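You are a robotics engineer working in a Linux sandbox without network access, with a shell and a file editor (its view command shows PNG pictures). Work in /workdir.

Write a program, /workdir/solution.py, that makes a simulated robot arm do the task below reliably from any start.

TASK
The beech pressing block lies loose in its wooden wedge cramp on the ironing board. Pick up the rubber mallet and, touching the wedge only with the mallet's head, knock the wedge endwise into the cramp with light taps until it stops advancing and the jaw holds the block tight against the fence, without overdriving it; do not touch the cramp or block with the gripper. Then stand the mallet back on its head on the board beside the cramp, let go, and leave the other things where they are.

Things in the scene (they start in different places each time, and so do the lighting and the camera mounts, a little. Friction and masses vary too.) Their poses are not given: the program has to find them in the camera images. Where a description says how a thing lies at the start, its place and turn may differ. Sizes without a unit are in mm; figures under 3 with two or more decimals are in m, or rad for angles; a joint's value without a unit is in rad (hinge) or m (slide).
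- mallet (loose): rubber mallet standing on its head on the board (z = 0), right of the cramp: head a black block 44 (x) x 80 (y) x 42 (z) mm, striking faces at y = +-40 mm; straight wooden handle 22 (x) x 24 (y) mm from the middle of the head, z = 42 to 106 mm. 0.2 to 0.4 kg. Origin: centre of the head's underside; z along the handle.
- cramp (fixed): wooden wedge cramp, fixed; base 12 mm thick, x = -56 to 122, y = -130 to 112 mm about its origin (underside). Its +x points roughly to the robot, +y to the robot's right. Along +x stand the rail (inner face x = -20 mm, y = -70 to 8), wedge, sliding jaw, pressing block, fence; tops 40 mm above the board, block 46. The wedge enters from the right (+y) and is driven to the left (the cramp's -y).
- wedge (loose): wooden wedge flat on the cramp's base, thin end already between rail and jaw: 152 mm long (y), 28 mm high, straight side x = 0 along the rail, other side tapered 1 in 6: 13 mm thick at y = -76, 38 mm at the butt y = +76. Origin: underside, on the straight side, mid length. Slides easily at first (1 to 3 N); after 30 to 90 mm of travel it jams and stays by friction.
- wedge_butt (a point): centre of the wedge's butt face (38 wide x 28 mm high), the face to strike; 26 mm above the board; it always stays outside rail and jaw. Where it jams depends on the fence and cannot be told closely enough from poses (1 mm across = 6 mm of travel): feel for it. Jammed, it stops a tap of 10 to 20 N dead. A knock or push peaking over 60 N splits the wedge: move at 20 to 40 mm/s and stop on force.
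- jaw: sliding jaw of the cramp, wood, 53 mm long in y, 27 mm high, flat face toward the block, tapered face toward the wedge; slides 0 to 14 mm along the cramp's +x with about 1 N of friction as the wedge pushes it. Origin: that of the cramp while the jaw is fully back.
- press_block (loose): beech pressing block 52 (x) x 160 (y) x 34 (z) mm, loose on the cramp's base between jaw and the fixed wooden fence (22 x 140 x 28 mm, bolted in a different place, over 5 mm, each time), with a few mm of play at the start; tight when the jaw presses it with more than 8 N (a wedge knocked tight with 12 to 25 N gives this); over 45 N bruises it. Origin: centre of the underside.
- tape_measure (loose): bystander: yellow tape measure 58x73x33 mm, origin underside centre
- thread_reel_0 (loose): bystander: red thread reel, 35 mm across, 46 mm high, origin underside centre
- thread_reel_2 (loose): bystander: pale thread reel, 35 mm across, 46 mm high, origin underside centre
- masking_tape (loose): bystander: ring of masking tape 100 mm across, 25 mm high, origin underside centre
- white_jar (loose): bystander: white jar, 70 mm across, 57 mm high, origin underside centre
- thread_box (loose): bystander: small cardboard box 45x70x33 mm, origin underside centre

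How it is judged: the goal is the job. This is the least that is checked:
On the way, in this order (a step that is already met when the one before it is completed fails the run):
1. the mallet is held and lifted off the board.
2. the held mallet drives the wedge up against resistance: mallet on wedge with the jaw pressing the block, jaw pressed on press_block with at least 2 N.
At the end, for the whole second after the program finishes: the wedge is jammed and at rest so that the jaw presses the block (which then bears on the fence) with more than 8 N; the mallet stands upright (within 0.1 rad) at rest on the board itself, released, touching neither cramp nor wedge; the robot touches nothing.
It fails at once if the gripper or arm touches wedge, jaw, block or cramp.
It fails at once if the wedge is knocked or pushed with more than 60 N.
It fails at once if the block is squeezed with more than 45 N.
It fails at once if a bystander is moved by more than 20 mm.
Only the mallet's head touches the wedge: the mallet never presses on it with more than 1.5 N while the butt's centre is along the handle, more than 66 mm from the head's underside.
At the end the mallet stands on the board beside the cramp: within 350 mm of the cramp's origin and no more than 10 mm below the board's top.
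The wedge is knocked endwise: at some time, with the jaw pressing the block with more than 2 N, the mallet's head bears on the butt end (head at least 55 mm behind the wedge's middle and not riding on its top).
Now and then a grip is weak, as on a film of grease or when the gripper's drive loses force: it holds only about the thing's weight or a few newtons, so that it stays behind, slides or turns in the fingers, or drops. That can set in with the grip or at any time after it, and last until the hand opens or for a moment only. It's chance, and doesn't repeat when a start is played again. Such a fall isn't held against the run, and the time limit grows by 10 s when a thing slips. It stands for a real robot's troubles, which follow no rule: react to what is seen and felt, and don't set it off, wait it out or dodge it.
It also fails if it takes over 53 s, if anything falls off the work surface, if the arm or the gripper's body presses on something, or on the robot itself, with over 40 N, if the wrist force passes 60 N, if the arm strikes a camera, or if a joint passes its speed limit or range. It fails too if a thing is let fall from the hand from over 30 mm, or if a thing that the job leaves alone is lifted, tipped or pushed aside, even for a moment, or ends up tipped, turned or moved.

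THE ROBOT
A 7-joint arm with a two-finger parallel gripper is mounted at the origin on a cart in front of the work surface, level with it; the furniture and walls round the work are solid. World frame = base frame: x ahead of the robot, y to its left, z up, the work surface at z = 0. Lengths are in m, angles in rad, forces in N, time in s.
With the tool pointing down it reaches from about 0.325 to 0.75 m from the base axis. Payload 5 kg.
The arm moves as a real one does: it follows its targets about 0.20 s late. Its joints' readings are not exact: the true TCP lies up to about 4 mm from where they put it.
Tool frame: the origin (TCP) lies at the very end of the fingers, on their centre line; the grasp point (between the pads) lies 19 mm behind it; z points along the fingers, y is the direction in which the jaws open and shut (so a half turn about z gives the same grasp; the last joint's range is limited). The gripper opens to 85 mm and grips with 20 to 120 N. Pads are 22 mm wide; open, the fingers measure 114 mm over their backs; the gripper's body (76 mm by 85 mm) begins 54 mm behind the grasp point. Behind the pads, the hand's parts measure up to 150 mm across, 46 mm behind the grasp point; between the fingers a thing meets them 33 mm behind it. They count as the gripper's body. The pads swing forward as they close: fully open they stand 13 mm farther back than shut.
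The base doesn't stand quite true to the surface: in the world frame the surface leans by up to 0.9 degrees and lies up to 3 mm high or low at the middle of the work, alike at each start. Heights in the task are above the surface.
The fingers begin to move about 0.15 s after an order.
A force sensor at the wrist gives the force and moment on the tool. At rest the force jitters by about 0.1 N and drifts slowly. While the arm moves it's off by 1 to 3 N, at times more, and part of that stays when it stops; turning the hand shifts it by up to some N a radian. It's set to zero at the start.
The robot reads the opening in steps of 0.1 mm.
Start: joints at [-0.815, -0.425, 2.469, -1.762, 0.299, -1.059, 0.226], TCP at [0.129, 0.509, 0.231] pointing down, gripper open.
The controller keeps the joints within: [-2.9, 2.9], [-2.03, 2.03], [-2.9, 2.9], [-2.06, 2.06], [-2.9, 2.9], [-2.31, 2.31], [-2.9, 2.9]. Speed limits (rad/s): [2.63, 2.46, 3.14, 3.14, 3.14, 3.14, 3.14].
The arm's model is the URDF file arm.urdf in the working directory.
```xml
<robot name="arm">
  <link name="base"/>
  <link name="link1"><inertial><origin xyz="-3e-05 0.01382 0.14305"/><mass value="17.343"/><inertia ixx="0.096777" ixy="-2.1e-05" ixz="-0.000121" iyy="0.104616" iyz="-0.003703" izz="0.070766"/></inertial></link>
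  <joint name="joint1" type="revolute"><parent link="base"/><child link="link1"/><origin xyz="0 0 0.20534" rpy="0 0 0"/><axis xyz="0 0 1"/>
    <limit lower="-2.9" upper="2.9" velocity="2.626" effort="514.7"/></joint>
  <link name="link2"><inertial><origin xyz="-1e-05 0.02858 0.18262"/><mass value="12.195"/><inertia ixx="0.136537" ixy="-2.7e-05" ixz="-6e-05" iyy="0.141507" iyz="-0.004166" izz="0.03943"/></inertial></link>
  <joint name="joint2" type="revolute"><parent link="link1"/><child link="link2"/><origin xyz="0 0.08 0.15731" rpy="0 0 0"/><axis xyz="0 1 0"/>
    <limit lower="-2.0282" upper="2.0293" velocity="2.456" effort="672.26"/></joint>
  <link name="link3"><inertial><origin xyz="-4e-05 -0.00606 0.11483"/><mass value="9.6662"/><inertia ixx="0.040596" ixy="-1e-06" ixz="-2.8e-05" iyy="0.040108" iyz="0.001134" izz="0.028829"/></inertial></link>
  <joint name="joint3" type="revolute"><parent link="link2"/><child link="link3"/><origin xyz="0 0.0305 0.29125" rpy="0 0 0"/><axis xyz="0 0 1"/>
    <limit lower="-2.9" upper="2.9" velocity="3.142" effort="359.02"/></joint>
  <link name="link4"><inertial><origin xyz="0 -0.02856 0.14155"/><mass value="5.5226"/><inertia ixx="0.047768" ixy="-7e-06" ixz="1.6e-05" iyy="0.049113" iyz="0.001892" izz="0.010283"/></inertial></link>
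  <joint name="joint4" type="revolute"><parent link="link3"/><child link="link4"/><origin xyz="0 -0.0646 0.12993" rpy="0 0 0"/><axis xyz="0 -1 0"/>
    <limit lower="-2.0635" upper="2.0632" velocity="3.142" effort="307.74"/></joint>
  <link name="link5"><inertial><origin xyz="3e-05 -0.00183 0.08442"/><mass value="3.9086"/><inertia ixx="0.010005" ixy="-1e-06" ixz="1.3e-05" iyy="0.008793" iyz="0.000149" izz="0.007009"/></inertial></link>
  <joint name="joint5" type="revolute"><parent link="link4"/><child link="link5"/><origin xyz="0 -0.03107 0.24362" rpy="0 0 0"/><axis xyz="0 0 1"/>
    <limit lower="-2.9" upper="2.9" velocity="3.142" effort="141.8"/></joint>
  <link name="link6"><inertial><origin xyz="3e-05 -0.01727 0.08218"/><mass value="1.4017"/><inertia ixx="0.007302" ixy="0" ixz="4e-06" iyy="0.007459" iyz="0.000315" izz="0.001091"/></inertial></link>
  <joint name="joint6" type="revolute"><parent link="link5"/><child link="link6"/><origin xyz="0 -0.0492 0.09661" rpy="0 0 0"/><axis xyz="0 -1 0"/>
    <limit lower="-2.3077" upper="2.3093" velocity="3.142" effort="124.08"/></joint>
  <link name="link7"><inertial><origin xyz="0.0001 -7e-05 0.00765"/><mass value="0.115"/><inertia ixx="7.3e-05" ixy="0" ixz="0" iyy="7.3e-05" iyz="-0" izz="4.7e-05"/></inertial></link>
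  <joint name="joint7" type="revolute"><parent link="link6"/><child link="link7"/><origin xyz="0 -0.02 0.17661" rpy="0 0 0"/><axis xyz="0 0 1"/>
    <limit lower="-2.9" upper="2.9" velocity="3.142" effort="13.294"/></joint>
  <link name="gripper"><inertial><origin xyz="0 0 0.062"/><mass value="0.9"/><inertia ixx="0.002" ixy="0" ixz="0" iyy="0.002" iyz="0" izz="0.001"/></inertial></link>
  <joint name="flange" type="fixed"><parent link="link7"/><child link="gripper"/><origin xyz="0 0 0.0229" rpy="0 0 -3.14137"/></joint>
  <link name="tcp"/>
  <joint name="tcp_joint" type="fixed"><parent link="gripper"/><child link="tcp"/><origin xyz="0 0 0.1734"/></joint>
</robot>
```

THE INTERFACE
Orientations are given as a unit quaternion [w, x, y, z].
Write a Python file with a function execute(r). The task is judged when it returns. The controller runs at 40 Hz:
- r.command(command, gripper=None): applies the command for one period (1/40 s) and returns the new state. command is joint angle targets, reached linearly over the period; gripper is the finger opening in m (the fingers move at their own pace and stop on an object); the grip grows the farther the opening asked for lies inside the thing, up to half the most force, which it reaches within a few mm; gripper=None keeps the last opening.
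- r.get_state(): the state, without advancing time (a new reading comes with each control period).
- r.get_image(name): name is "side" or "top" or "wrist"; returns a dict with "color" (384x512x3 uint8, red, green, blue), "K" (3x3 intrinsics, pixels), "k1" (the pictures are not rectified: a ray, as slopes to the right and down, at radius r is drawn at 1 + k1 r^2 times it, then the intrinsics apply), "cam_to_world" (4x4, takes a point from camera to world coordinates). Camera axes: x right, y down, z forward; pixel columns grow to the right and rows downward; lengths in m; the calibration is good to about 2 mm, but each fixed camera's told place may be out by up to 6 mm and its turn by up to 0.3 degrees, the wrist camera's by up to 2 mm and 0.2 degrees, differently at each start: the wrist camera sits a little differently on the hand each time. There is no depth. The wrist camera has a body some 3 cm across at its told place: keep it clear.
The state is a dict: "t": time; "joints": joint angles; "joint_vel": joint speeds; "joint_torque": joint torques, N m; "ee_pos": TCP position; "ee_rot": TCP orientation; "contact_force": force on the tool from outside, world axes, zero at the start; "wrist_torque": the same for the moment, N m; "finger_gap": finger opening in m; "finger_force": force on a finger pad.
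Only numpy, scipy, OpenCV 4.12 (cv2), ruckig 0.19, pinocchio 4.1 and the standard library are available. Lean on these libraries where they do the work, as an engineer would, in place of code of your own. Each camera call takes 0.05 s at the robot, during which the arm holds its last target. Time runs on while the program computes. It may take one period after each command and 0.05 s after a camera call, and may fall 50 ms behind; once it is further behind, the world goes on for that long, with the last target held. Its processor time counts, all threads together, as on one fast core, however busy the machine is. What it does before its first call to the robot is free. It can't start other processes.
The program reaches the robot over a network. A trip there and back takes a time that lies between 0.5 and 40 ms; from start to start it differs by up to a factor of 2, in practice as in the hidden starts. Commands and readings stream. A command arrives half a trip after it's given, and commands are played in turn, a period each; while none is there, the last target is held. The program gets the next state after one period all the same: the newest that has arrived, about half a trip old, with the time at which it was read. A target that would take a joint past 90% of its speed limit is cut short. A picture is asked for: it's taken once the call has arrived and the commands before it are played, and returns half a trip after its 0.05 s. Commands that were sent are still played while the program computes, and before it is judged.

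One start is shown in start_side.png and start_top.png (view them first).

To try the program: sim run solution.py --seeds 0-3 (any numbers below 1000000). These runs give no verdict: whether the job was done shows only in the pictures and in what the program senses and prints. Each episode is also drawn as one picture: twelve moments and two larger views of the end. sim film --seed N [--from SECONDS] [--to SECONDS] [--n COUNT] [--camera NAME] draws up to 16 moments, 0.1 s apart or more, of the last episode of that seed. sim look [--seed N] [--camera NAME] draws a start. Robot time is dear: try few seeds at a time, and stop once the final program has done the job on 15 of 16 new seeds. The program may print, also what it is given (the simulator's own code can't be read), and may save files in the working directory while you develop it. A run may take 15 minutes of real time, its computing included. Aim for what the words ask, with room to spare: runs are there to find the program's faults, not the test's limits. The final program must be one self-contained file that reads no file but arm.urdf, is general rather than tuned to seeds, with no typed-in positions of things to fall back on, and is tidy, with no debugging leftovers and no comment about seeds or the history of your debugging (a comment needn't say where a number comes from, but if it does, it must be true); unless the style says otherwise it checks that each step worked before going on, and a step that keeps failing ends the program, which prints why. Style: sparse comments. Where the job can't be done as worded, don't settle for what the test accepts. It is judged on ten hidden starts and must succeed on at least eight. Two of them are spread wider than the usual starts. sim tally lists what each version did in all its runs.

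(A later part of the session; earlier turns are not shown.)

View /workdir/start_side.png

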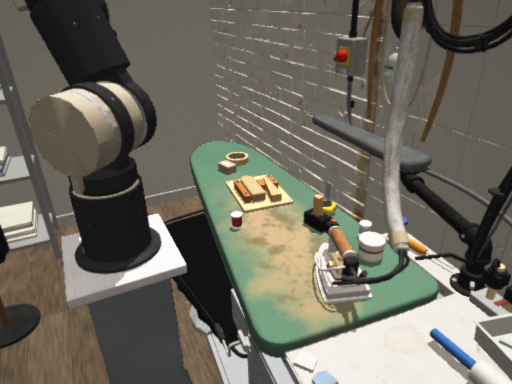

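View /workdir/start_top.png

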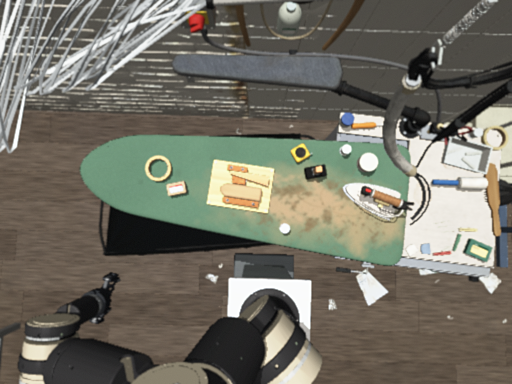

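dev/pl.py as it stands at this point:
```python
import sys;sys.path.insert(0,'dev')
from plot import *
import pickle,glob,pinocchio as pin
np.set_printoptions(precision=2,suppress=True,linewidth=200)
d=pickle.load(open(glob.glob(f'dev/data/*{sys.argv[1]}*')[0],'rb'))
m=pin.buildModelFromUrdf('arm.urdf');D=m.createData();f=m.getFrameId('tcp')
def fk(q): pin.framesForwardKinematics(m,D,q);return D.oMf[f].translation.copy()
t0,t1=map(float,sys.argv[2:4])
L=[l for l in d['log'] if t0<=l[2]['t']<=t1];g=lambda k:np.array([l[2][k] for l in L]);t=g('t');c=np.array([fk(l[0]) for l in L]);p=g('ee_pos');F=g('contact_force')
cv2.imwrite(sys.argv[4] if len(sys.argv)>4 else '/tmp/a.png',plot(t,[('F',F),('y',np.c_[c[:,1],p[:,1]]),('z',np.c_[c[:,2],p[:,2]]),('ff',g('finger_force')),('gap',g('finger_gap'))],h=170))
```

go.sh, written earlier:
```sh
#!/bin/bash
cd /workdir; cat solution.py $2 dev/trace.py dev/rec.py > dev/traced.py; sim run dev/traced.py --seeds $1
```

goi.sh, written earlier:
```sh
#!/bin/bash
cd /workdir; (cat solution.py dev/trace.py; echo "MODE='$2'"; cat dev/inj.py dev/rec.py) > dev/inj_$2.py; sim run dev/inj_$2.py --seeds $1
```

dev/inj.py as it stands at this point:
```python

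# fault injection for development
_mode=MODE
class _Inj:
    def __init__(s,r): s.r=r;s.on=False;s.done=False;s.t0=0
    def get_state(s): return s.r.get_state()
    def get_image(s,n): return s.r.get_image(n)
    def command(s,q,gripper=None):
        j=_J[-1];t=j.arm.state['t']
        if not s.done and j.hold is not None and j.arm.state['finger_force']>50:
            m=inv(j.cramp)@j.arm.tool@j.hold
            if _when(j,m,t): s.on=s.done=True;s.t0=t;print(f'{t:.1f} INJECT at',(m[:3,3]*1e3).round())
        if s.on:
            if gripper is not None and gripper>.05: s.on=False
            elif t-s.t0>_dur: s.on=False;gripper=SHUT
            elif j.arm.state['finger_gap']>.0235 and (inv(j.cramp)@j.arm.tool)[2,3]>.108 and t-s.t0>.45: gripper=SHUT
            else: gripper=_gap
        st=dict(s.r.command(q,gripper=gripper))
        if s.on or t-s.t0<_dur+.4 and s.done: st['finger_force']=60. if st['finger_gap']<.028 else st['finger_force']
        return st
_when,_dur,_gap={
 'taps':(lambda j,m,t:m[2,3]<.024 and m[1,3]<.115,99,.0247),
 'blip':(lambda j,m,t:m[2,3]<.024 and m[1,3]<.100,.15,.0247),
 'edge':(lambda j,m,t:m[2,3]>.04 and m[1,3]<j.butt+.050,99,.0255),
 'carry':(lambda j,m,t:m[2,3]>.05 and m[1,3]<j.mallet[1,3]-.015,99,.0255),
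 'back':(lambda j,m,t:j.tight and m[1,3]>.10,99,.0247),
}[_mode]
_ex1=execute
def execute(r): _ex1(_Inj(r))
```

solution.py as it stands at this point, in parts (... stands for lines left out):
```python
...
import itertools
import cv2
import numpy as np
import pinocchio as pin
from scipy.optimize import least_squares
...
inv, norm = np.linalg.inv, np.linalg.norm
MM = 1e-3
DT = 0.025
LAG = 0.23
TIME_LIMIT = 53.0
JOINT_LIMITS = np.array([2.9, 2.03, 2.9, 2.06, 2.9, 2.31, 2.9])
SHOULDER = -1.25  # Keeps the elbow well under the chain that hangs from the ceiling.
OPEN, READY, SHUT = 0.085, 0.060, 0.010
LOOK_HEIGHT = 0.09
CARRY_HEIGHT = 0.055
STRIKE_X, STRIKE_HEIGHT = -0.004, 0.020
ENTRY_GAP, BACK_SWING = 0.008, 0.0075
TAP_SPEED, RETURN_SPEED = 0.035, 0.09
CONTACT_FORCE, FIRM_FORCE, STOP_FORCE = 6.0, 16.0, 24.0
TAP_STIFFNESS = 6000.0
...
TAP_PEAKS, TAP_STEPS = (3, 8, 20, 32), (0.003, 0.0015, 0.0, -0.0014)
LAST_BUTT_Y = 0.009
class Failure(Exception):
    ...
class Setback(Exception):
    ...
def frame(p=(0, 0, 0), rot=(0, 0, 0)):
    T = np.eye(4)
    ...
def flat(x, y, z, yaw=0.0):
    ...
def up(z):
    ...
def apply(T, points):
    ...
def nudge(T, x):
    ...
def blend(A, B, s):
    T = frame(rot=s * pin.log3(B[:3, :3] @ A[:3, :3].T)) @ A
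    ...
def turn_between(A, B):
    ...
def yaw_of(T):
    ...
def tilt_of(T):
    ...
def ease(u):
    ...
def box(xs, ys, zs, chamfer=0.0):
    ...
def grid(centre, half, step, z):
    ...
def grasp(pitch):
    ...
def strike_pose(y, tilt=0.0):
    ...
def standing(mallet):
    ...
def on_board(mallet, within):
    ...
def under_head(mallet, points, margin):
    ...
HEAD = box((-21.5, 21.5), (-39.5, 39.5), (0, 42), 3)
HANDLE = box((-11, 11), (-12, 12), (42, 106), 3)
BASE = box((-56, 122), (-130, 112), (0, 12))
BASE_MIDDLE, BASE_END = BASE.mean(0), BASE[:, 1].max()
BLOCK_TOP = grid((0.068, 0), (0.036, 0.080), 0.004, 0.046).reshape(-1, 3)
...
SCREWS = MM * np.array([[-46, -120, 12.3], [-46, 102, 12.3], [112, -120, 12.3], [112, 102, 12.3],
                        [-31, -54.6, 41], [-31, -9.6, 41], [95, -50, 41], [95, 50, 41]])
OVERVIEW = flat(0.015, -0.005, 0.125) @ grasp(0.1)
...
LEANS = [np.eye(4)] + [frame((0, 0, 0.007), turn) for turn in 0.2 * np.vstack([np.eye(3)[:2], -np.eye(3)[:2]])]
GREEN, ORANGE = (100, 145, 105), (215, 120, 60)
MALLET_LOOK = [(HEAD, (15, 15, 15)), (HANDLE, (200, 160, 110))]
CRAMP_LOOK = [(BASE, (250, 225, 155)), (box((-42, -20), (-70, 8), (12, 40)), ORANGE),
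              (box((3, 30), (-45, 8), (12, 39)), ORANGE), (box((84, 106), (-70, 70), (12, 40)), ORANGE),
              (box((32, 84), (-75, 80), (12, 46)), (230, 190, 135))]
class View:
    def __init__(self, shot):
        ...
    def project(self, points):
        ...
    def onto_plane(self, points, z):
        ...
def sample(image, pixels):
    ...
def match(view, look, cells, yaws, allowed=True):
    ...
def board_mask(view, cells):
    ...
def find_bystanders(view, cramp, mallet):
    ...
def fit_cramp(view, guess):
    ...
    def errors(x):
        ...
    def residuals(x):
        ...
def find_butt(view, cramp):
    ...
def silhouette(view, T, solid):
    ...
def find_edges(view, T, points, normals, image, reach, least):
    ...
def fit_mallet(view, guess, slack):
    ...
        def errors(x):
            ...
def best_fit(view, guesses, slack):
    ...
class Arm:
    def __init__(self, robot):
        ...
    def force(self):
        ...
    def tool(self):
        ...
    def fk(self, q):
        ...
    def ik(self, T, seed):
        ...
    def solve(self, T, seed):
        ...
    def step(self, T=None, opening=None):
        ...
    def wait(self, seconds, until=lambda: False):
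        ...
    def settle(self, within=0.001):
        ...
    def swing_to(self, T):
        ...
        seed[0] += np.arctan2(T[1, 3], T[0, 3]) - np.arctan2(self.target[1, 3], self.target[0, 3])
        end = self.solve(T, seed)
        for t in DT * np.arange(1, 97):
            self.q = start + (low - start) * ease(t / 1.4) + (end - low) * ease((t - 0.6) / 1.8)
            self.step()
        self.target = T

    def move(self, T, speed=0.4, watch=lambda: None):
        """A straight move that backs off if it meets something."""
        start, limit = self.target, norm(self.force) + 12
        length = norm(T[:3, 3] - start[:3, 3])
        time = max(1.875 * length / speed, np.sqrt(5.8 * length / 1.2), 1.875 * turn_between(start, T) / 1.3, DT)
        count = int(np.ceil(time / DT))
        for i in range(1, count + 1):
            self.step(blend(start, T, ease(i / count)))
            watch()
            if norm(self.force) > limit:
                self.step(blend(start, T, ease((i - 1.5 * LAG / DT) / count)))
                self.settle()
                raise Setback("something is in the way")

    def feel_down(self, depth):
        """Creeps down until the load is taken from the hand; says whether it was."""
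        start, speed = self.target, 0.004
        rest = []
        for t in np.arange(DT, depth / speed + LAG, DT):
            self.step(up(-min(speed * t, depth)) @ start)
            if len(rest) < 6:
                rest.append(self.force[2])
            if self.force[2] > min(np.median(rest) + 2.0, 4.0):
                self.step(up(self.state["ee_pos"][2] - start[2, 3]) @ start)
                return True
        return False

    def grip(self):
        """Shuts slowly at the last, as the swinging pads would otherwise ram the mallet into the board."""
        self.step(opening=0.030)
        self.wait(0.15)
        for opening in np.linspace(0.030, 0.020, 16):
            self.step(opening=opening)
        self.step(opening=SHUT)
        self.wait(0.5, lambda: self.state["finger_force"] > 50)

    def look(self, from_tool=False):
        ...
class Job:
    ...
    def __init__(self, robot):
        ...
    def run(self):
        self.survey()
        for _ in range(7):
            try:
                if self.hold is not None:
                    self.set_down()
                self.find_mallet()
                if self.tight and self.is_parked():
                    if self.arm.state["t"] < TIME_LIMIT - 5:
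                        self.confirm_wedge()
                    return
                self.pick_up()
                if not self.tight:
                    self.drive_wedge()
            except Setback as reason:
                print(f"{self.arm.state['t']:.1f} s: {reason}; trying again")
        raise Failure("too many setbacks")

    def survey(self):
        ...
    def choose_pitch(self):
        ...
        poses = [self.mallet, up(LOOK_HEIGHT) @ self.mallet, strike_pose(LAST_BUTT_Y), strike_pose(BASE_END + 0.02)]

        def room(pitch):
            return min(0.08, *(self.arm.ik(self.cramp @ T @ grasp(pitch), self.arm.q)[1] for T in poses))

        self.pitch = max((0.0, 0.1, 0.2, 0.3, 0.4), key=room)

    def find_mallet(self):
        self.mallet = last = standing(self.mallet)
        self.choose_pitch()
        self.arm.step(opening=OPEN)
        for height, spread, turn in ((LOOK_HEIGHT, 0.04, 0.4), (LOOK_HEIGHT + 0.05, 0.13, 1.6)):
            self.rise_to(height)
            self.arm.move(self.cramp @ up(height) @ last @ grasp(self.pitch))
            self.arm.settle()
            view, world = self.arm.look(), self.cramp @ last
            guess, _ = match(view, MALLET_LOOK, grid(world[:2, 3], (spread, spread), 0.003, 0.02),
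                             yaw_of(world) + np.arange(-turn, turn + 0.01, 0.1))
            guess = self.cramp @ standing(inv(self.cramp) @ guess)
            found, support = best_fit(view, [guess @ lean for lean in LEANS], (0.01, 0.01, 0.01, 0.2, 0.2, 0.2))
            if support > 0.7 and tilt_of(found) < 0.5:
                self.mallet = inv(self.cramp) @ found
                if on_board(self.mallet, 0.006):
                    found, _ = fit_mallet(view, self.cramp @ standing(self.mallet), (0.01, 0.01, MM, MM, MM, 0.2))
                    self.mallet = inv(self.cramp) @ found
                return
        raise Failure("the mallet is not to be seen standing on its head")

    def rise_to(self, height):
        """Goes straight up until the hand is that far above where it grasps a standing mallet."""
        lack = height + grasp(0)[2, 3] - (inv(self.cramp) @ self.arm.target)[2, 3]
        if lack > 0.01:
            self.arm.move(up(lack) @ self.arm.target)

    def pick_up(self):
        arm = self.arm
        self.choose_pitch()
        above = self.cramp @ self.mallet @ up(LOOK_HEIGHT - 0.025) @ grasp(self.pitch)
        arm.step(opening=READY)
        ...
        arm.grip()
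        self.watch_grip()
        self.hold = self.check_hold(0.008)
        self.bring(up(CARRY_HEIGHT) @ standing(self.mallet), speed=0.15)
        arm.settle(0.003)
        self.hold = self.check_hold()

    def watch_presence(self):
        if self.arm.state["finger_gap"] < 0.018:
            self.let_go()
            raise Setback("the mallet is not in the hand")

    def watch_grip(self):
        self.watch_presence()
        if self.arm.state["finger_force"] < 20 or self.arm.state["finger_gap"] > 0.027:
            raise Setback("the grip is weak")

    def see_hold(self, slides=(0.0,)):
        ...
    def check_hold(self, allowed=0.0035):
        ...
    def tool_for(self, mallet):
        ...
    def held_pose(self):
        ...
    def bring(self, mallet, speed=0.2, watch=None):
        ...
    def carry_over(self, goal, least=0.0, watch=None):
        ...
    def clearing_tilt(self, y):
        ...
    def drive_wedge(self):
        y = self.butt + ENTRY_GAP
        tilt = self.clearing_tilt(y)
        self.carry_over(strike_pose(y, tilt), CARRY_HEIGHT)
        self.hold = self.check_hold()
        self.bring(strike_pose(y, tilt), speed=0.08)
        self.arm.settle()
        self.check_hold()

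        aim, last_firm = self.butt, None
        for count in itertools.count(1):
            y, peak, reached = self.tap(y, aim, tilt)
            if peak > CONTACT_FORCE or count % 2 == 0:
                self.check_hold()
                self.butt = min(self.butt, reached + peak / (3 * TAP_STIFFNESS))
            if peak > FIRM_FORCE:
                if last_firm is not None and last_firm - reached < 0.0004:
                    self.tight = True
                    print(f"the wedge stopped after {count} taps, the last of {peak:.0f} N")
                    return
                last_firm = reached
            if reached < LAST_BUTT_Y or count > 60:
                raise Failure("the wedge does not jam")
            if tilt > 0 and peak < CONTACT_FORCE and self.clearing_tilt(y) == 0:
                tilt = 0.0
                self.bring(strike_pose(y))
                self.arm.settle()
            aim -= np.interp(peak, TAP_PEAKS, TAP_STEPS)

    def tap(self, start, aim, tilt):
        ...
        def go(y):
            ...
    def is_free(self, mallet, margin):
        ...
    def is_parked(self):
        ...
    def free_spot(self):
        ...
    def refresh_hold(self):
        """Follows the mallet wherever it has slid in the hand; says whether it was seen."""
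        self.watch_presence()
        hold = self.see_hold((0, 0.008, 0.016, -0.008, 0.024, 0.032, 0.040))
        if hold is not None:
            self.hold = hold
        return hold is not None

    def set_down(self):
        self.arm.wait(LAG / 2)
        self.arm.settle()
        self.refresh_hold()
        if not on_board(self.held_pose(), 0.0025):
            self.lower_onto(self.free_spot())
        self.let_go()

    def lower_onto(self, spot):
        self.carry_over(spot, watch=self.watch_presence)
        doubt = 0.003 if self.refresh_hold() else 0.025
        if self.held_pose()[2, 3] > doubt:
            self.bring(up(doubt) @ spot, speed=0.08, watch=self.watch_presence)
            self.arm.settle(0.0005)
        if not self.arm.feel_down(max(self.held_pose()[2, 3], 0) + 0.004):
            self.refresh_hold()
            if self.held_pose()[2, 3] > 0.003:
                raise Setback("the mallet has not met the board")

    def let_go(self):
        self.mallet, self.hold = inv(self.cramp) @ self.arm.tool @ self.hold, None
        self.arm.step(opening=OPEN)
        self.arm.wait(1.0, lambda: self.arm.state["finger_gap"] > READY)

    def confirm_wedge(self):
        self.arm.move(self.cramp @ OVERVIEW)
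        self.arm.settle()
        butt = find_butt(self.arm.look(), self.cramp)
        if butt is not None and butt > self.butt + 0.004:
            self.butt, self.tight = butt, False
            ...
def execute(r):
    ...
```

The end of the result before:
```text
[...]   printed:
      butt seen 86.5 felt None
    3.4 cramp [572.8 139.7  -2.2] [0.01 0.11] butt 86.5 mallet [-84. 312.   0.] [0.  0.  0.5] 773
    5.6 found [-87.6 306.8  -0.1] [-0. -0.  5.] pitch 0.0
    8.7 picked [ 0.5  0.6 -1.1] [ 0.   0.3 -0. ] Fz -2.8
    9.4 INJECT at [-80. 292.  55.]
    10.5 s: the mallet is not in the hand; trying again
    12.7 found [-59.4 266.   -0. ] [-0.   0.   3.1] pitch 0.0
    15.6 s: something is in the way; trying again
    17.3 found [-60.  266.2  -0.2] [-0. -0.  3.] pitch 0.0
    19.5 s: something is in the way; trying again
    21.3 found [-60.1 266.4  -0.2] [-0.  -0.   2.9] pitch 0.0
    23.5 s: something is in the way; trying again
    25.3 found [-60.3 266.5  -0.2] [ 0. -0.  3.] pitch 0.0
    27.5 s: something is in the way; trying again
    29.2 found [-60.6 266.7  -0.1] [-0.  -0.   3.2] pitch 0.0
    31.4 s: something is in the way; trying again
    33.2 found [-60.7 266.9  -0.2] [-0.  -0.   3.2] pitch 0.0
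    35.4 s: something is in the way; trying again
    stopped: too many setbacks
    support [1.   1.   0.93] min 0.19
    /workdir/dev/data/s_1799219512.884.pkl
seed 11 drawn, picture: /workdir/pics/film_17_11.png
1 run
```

```bash
cd /workdir; sim film --seed 6 --from 8.7 --to 9.8 --n 12 --camera wrist; sim film --seed 11 --from 9.3 --to 16 --n 16 --camera wrist; python3 dev/pl.py 9476.575 8 10; python3 dev/pl.py 9512.884 9 20 /tmp/b.png
```

```text
picture: /workdir/pics/part_1_6.png
picture: /workdir/pics/part_2_11.png
```

View /workdir/pics/part_1_6.png

View /tmp/a.png

View /workdir/pics/part_2_11.png

View /tmp/b.png

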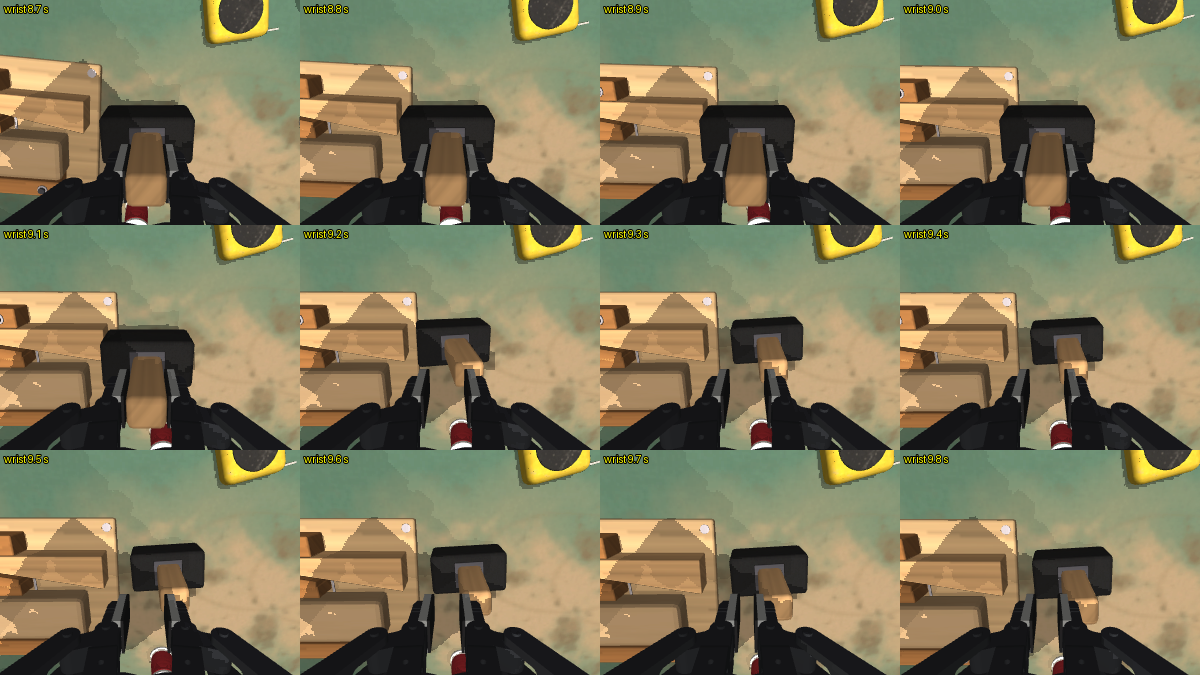

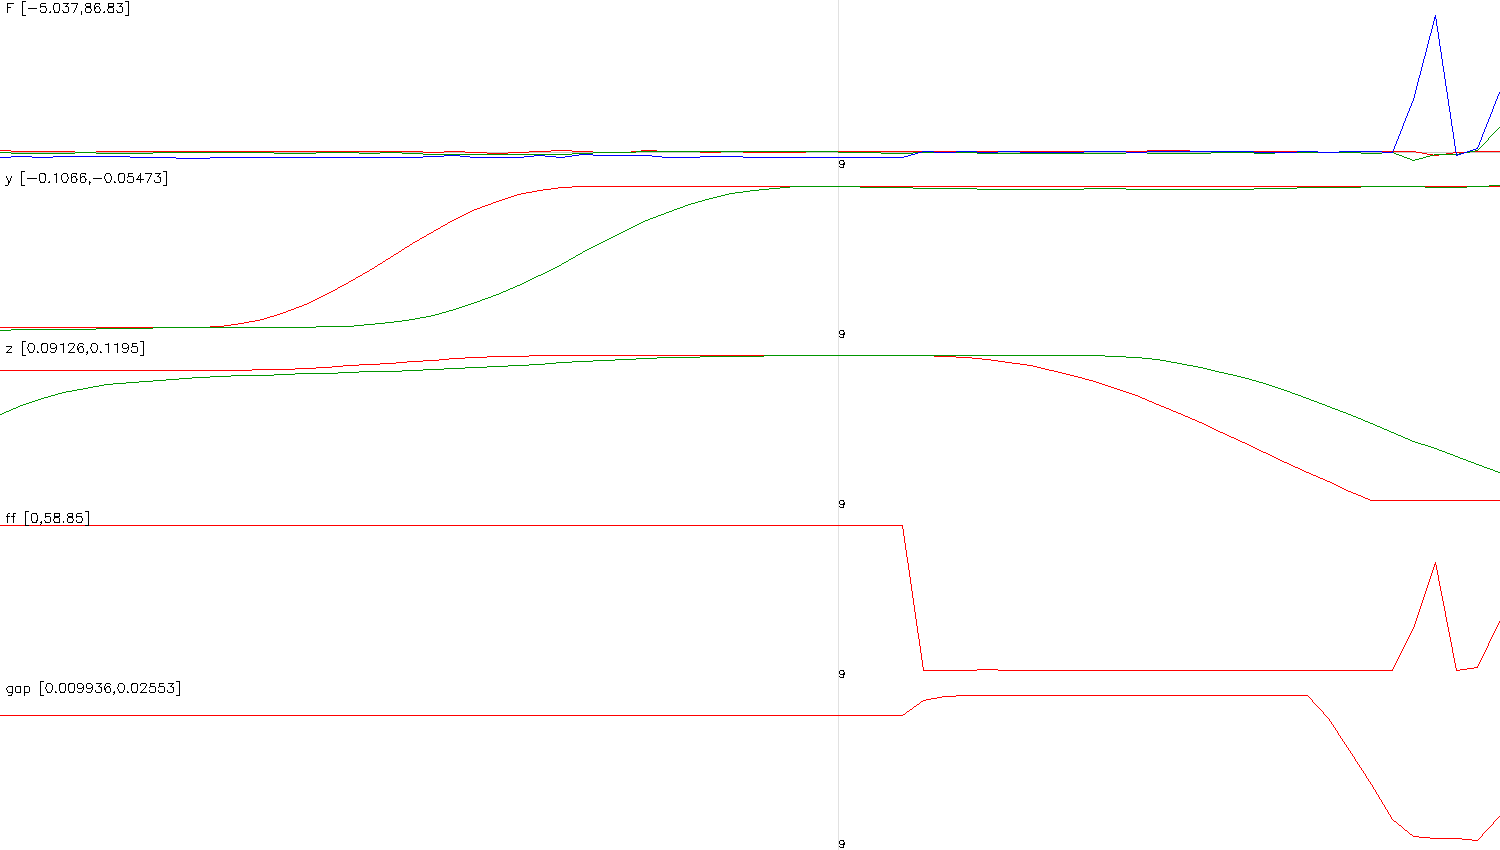

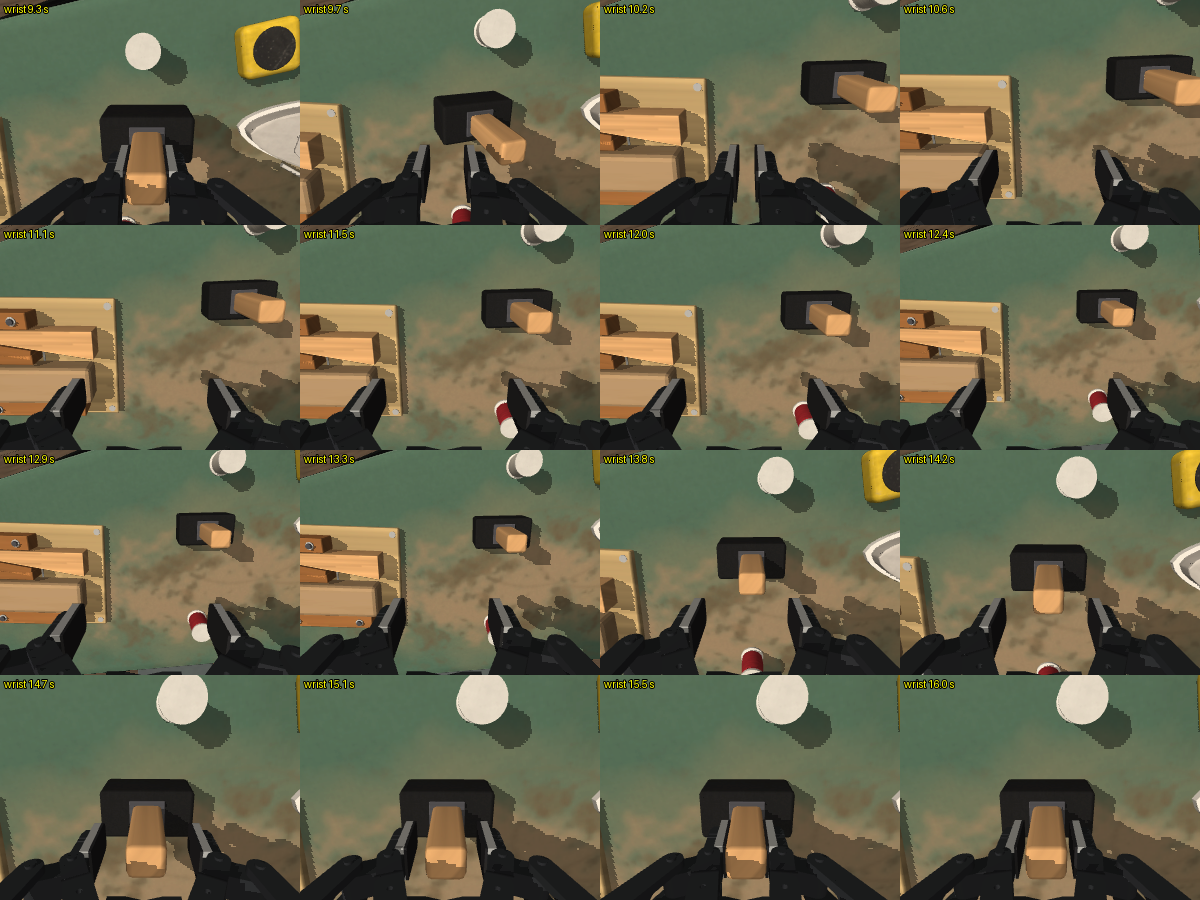

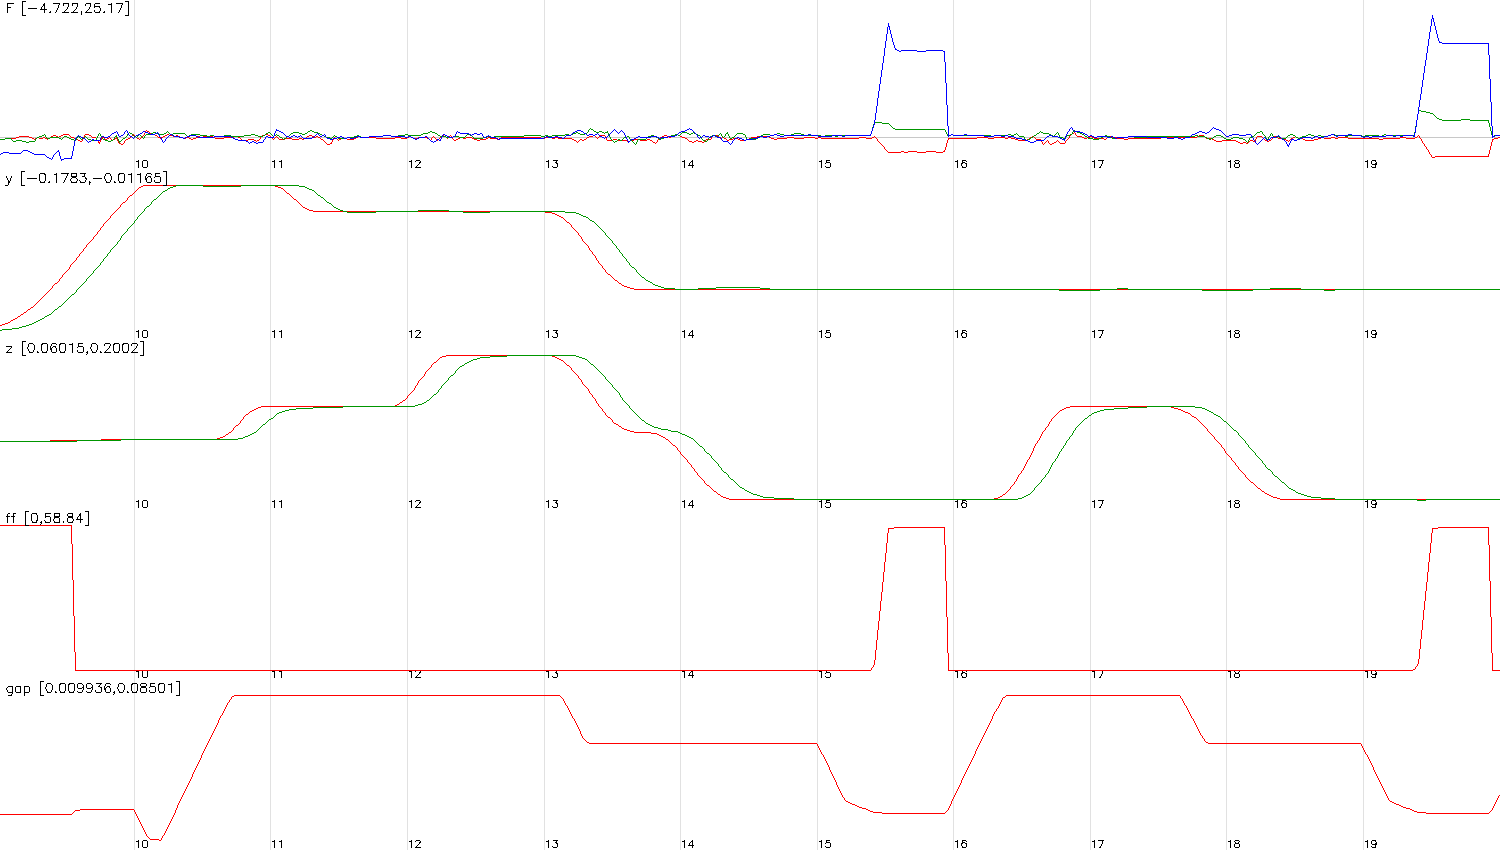

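```bash
cd /workdir; python3 - <<'E'
exec(open('dev/ed.py').read())
a=s.index('    def move(self');b=s.index('    def feel_down')
rep(s[a:b],'''    def move(self, T, speed=0.4, watch=lambda: None):
        """A straight move that backs off, though never downward, if it meets something or watch objects."""
        start, preload = self.target, 0.0
        length = norm(T[:3, 3] - start[:3, 3])
        time = max(1.875 * length / speed, np.sqrt(5.8 * length / 1.2), 1.875 * turn_between(start, T) / 1.3, DT)
        count = int(np.ceil(time / DT))
        for i in range(1, count + 1):
            self.step(blend(start, T, ease(i / count)))
            if i <= 4:
                preload = max(preload, norm(self.force))
            try:
                watch()
                if norm(self.force) > preload + 12:
                    raise Setback("something is in the way")
            except Setback:
                back = blend(start, T, ease((i - 1.5 * LAG / DT) / count))
                back[2, 3] = max(back[2, 3], self.target[2, 3])
                here = self.target
                for s in (0.25, 0.5, 0.75, 1):
                    self.step(blend(here, back, s))
                raise

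''')
rep("""        self.wait(0.5, lambda: self.state["finger_force"] > 50)
""","""        self.wait(0.5, lambda: self.state["finger_force"] > 50)
        self.wait(0.05)
""")
rep("""    def watch_presence(self):
        if self.arm.state["finger_gap"] < 0.018:
            self.let_go()
""","""    def in_hand(self):
        return self.arm.state["finger_gap"] > 0.021

    def watch_presence(self):
        if not self.in_hand():
""")
rep("""        self.watch_presence()
        hold = self.see_hold((0,""","""        hold = self.see_hold((0,""")
a=s.index('    def set_down');b=s.index('    def let_go')
rep(s[a:b],'''    def set_down(self):
        self.arm.wait(LAG)
        self.arm.settle()
        if self.in_hand():
            self.refresh_hold()
            if not on_board(self.held_pose(), 0.0025):
                self.lower_onto(self.free_spot())
        self.let_go()

    def lower_onto(self, spot):
        """Lowers in stages, looking each time, since the mallet may be sliding; the last bit goes by feel."""
        self.carry_over(spot, watch=self.watch_presence)
        for _ in range(4):
            doubt = 0.003 if self.refresh_hold() else 0.025
            height = self.held_pose()[2, 3]
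            if height < doubt + 0.001:
                break
            self.bring(up(max(doubt, 0.3 * height)) @ spot, speed=0.07, watch=self.watch_presence)
            self.arm.settle(0.0006)
        if height > 0.001 and not self.arm.feel_down(height + 0.004):
            self.refresh_hold()
            if self.in_hand() and self.held_pose()[2, 3] > 0.003:
                raise Setback("the mallet has not met the board")

''')
rep("self.bring(strike_pose(y, tilt), speed=0.08)","self.bring(strike_pose(y, tilt), speed=0.07)")
rep("for _ in range(7):","for _ in range(9):")
a=s.index('    def find_mallet');b=s.index('    def rise_to')
rep(s[a:b],'''    def find_mallet(self):
        self.mallet = last = standing(self.mallet)
        self.choose_pitch()
        self.arm.step(opening=OPEN)
        for height in (LOOK_HEIGHT, LOOK_HEIGHT + 0.05):
            self.rise_to(height)
            self.arm.move(self.cramp @ up(height) @ last @ grasp(self.pitch))
            self.arm.settle()
            view = self.arm.look()
            if self.spot_mallet(view, 0.03, 0.4) or self.spot_mallet(view, 0.15, 1.6):
                return
        raise Failure("the mallet is not to be seen standing on its head")

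    def spot_mallet(self, view, spread, turn):
        last = self.cramp @ self.mallet
        guess, _ = match(view, MALLET_LOOK, grid(last[:2, 3], (spread, spread), 0.003, 0.02),
                         yaw_of(last) + np.arange(-turn, turn + 0.01, 0.1))
        guess = self.cramp @ standing(inv(self.cramp) @ guess)
        found, support = best_fit(view, [guess @ lean for lean in LEANS], (0.01, 0.01, 0.01, 0.2, 0.2, 0.2))
        if support < 0.7 or tilt_of(found) > 0.5:
            return False
        if on_board(inv(self.cramp) @ found, 0.006):
            found, _ = fit_mallet(view, self.cramp @ standing(inv(self.cramp) @ found), (0.01, 0.01, MM, MM, MM, 0.2))
        self.mallet = inv(self.cramp) @ found
        return True

''')
t=open('dev/inj.py').read()
a=t.index("            elif j.arm.state['finger_gap']>.0235");b=t.index("_when,_dur,_gap")
t=t[:a]+'''            elif (inv(j.cramp)@j.arm.tool)[2,3]>.108 and t-s.t0>.15: s.on=False;gripper=SHUT
            else: gripper=_gap
        st=dict(s.r.command(q,gripper=gripper))
        if s.on or s.done and t-s.t0<(_dur+.3 if _dur<9 else .3): st['finger_force']=60.
        return st
'''+t[b:]
t=t.replace("m[1,3]<j.butt+.050,99,.0255","m[1,3]<j.butt+.052,99,.0255")
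open('dev/inj.py','w').write(t)
E
dev/goi.sh 6,20 edge; dev/goi.sh 11 carry
```

```text
seed 6: ran (44.09 s, 0.41 s of it while the program computed)
  peaks (forces smoothed over 0.04 s; joint_speed as a share of its limit): {'wrist_N': 28.46, 'joint_speed': 0.46}
  printed:
      butt seen 100.5 felt None
    3.4 cramp [513.1  92.7  -0.6] [-0.02 -0.03] butt 100.5 mallet [-11.8 203.6   0. ] [ 0.   0.  19.7] 1112
    5.1 found [-10.7 198.9   0.1] [-0.  -0.  13.7] pitch 0.0
    8.2 picked [ 0.5  0.4 -0.3] [-0.1  0.5 -0.2] Fz -3.0
    8.9 INJECT at [ -5. 151.  58.]
    9.4 s: the grip is weak; trying again
    10.9 found [ -2.6 168.7  -0.1] [-0.  -0.   4.5] pitch 0.0
    14.2 picked [ 0.2  0.4 -0.2] [-0.2  0.3 -0. ] Fz -2.7
    the wedge stopped after 29 taps, the last of 22 N
    35.8 taps 102.3:0 98.9:1 95.8:1 93.0:2 89.9:0 87.0:2 83.8:0 81.0:2 77.9:1 75.0:3 71.9:1 69.1:4 66.4:1 63.6:1 60.3:2 57.6:0 54.5:2 51.4:1 48.4:1 45.4:2 42.5:1 39.4:2 36.5:1 33.4:2 30.6:1 27.4:1 24.6:1 23.5:17 23.3:22
    35.8 spot [ -4.  174.5   0. ] [0. 0. 0.] hold [ 0.2  0.5 -0.2] [-0.1  0.3 -0. ]
    39.4 touch True z 0.2
    41.0 found [ -4.6 174.   -0.1] [-0.  -0.   0.1] pitch 0.0
      butt seen 24.0 felt 24.5
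    done: the wedge is tight and the mallet stands beside the cramp
    support [0.99 0.98 0.89] min 0.84
    /workdir/dev/data/s_1799219654.138.pkl
seed 20: ran (38.34 s, 0.35 s of it while the program computed)
  peaks (forces smoothed over 0.04 s; joint_speed as a share of its limit): {'wrist_N': 20.31, 'joint_speed': 0.53}
  printed:
      butt seen 82.5 felt None
    3.4 cramp [592.4  90.3  -0.9] [ 0.03 -0.14] butt 82.5 mallet [ 47.2 240.6   0. ] [  0.    0.  -24.6] 1163
    5.2 found [ 43.7 238.    0.1] [ -0.   -0.  -29.3] pitch 0.0
    8.3 picked [-0.4  0.2  0.3] [-0.   0.8 -0.1] Fz -2.6
    9.5 INJECT at [ -2. 134.  58.]
    10.0 s: the grip is weak; trying again
    11.5 found [  1.4 132.7   7.8] [-11.3   0.8   9.3] pitch 0.0
    14.7 picked [-0.5  0.5  0.6] [0.2 0.4 0.1] Fz -2.2
    the wedge stopped after 18 taps, the last of 22 N
    29.1 taps 84.4:1 81.2:1 78.2:0 75.2:0 72.2:1 69.1:1 66.3:1 63.1:0 60.2:1 57.3:0 54.3:1 51.3:1 48.3:1 45.2:2 42.3:1 39.5:4 39.0:20 38.9:22
    29.1 spot [ 11.9 173.8   0. ] [ 0. -0. -0.] hold [-0.6  0.4  0.8] [ 0.1  0.4 -0. ]
    34.0 touch True z 0.7
    35.5 found [ 12.  173.4   0.3] [-0.  0. -0.] pitch 0.0
      butt seen 39.0 felt 39.7
    done: the wedge is tight and the mallet stands beside the cramp
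    support [0.95 0.96 0.82] min 0.82
    /workdir/dev/data/s_1799219649.801.pkl
seed 6 drawn, picture: /workdir/pics/film_19_6.png
seed 20 drawn, picture: /workdir/pics/film_19_20.png
2 run
seed 11: ran (38.55 s, 0.28 s of it while the program computed)
  peaks (forces smoothed over 0.04 s; joint_speed as a share of its limit): {'wrist_N': 21.21, 'joint_speed': 0.48}
  printed:
      butt seen 86.5 felt None
    3.4 cramp [572.8 139.7  -2.2] [0.04 0.1 ] butt 86.5 mallet [-84. 312.   0.] [0.  0.  0.5] 773
    5.6 found [-87.6 306.8  -0.1] [-0. -0.  5.] pitch 0.0
    8.7 picked [ 0.5  0.5 -1. ] [-0.   0.3 -0. ] Fz -2.9
    9.3 INJECT at [-80. 292.  55.]
    9.8 s: the grip is weak; trying again
    11.6 found [-58.7 268.   -0.2] [-0.  -0.   3.9] pitch 0.0
    14.7 picked [ 0.4  0.6 -0.8] [0.  0.2 0. ] Fz -2.9
    the wedge stopped after 18 taps, the last of 19 N
    30.5 taps 88.4:1 85.4:1 82.3:0 79.4:1 76.3:1 73.4:1 70.4:1 67.5:1 64.4:1 61.5:1 58.4:1 55.5:1 52.4:1 49.6:1 46.5:2 45.6:15 45.5:19 45.4:19
    30.5 spot [ -3.9 171.5   0. ] [0.  0.  0.1] hold [ 0.5  0.6 -1.2] [ 0. -0.  0.]
    34.2 touch True z -0.7
    35.8 found [ -4.2 171.2  -0.3] [-0.  -0.   0.1] pitch 0.0
      butt seen 46.0 felt 46.4
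    done: the wedge is tight and the mallet stands beside the cramp
    support [0.99 1.   0.92] min 0.81
    /workdir/dev/data/s_1799219697.828.pkl
seed 11 drawn, picture: /workdir/pics/film_20_11.png
1 run
```

```bash
cd /workdir; python3 - <<'E'
exec(open('dev/ed.py').read())
rep('self.arm.state["finger_force"] < 20 or self.arm.state["finger_gap"] > 0.027','self.arm.state["finger_force"] < 45 or self.arm.state["finger_gap"] > 0.0255')
E
cat > dev/fake.py <<'E'

_sv=Job.survey
def _survey(j):
    _sv(j);j.bystanders=np.vstack([j.bystanders,grid((0,.178),(.016,.016),.004,.046).reshape(-1,3)])
Job.survey=_survey
def _cp(j): j.pitch=.2
Job.choose_pitch=_cp
E
dev/go.sh 14 dev/fake.py; dev/goi.sh 25 blip; dev/goi.sh 23 back
```

```text
seed 14: ran (39.13 s, 0.33 s of it while the program computed)
  peaks (forces smoothed over 0.04 s; joint_speed as a share of its limit): {'wrist_N': 16.77, 'joint_speed': 0.46}
  printed:
      butt seen 95.5 felt None
    3.3 cramp [517.5 161.3  -1.7] [-0.18 -0.05] butt 95.5 mallet [130.6 311.7   0. ] [  0.    0.  -48.3] 767
    5.6 found [130.9 306.8   0.5] [ -0.    0.  -43.7] pitch 0.2
    8.7 picked [ 0.1  0.4 -0.1] [-0.1  0.4 -0.2] Fz -3.0
    the wedge stopped after 24 taps, the last of 17 N
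    29.2 taps 98.0:0/t0.6 94.9:1/t0.6 91.8:2/t0.6 88.8:1/t0.6 85.8:2/t0.6 82.8:1/t0.6 80.0:1/t0.6 77.1:1/t0.6 73.9:1/t0.6 71.1:1/t0.6 67.9:1/t0.6 63.8:1 61.0:3 58.2:2 55.0:1 52.2:3 49.1:2 46.2:2 43.1:2 40.3:3 37.1:2 34.3:3 32.5:19 32.3:17
    29.2 spot [-60.1 167.9   0. ] [0. 0. 0.] hold [0.1 0.3 0. ] [-0.1  0.4 -0.1]
    34.5 touch True z 0.7
    36.0 found [-60.3 167.2   0.5] [-0.  0.  0.] pitch 0.2
      butt seen 32.5 felt 33.3
    done: the wedge is tight and the mallet stands beside the cramp
    support [0.91 0.9  0.93] min 0.9
    /workdir/dev/data/s_1799219761.494.pkl
seed 14 drawn, picture: /workdir/pics/film_21_14.png
1 run
seed 25: ran (43.44 s, 0.54 s of it while the program computed)
  peaks (forces smoothed over 0.04 s; joint_speed as a share of its limit): {'wrist_N': 38.19, 'joint_speed': 0.54}
  printed:
      butt seen 96.5 felt None
    3.3 cramp [581.2  49.4  -1.3] [-0.18 -0.11] butt 96.5 mallet [ 10.1 201.    0. ] [ 0.   0.  17.3] 1506
    5.0 found [  9.8 197.    0.2] [-0.  -0.   7.6] pitch 0.0
    8.1 picked [ 0.2 -1.3 -0.1] [-0.1  0.5  0. ] Fz -2.2
    18.8 INJECT at [ -4. 100.  20.]
    19.8 s: the mallet has moved in the hand; trying again
    20.7 taps 98.5:1 95.3:2 92.1:0 89.5:1 86.3:0 83.5:2 80.2:0 77.5:1 74.4:2 71.5:3 68.4:1 65.7:2 62.4:1 59.6:3 57.6:9
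    20.7 spot [ -3.8 167.    0. ] [0.  0.  0.2] hold [ 0.6 -1.8 -8.9] [-0.4  0.3  0.3]
    23.6 touch True z 0.0
    25.1 found [ -4.6 166.5   0.2] [-0.  -0.   0.8] pitch 0.0
    28.1 picked [ 0.6 -1.2 -0.4] [-0.   0.1  0. ] Fz -2.4
    the wedge stopped after 7 taps, the last of 19 N
    35.7 taps 61.6:1 58.8:1 55.7:1 52.6:1 50.3:10 50.1:17 50.0:19
    35.7 spot [ -3.8 169.    0. ] [0.  0.  0.1] hold [ 0.9 -1.1 -0.7] [ 0.  -0.1  0.1]
    39.1 touch True z 0.2
    40.6 found [ -4.4 168.4   0.2] [-0.  -0.   0.1] pitch 0.0
      butt seen 50.0 felt 50.9
    done: the wedge is tight and the mallet stands beside the cramp
    support [1.   1.   0.88] min 0.3
    /workdir/dev/data/s_1799219813.076.pkl
seed 25 drawn, picture: /workdir/pics/film_22_25.png
1 run
seed 23: ran (32.89 s, 0.49 s of it while the program computed)
  peaks (forces smoothed over 0.04 s; joint_speed as a share of its limit): {'wrist_N': 31.15, 'joint_speed': 0.48}
  printed:
      butt seen 90.0 felt None
    3.3 cramp [518.4 167.2  -0.3] [-0.    0.04] butt 90.0 mallet [-31.8 226.9   0. ] [ 0.   0.  26.2] 653
    4.7 found [-35.5 221.7   0.1] [ 0.  -0.  24.2] pitch 0.0
    7.8 picked [ 0.5  0.2 -0.7] [ 0.   0.6 -0.3] Fz -3.3
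    the wedge stopped after 24 taps, the last of 20 N
    26.7 taps 91.6:1 89.1:1 85.7:0 83.1:1 79.7:0 77.1:3 73.7:1 71.0:2 67.7:2 64.9:1 61.7:2 58.8:1 55.8:3 52.9:2 49.9:4 47.1:2 44.0:3 40.9:5 38.7:2 35.5:4 33.1:2 32.0:16 32.0:20 32.0:20
    26.7 spot [ -4.2 174.4   0. ] [0.  0.  0.1] hold [ 0.3  0.2 -0.3] [-0.   0.8 -0.3]
    27.4 INJECT at [ -4. 103.  21.]
    28.6 touch True z 3.4
    30.0 found [ -4.9 163.5  -0.1] [-0.  -0.   0.5] pitch 0.0
      butt seen 32.0 felt 32.9
    done: the wedge is tight and the mallet stands beside the cramp
    support [1.   1.   0.91] min 0.24
    /workdir/dev/data/s_1799219857.133.pkl
seed 23 drawn, picture: /workdir/pics/film_23_23.png
1 run
```

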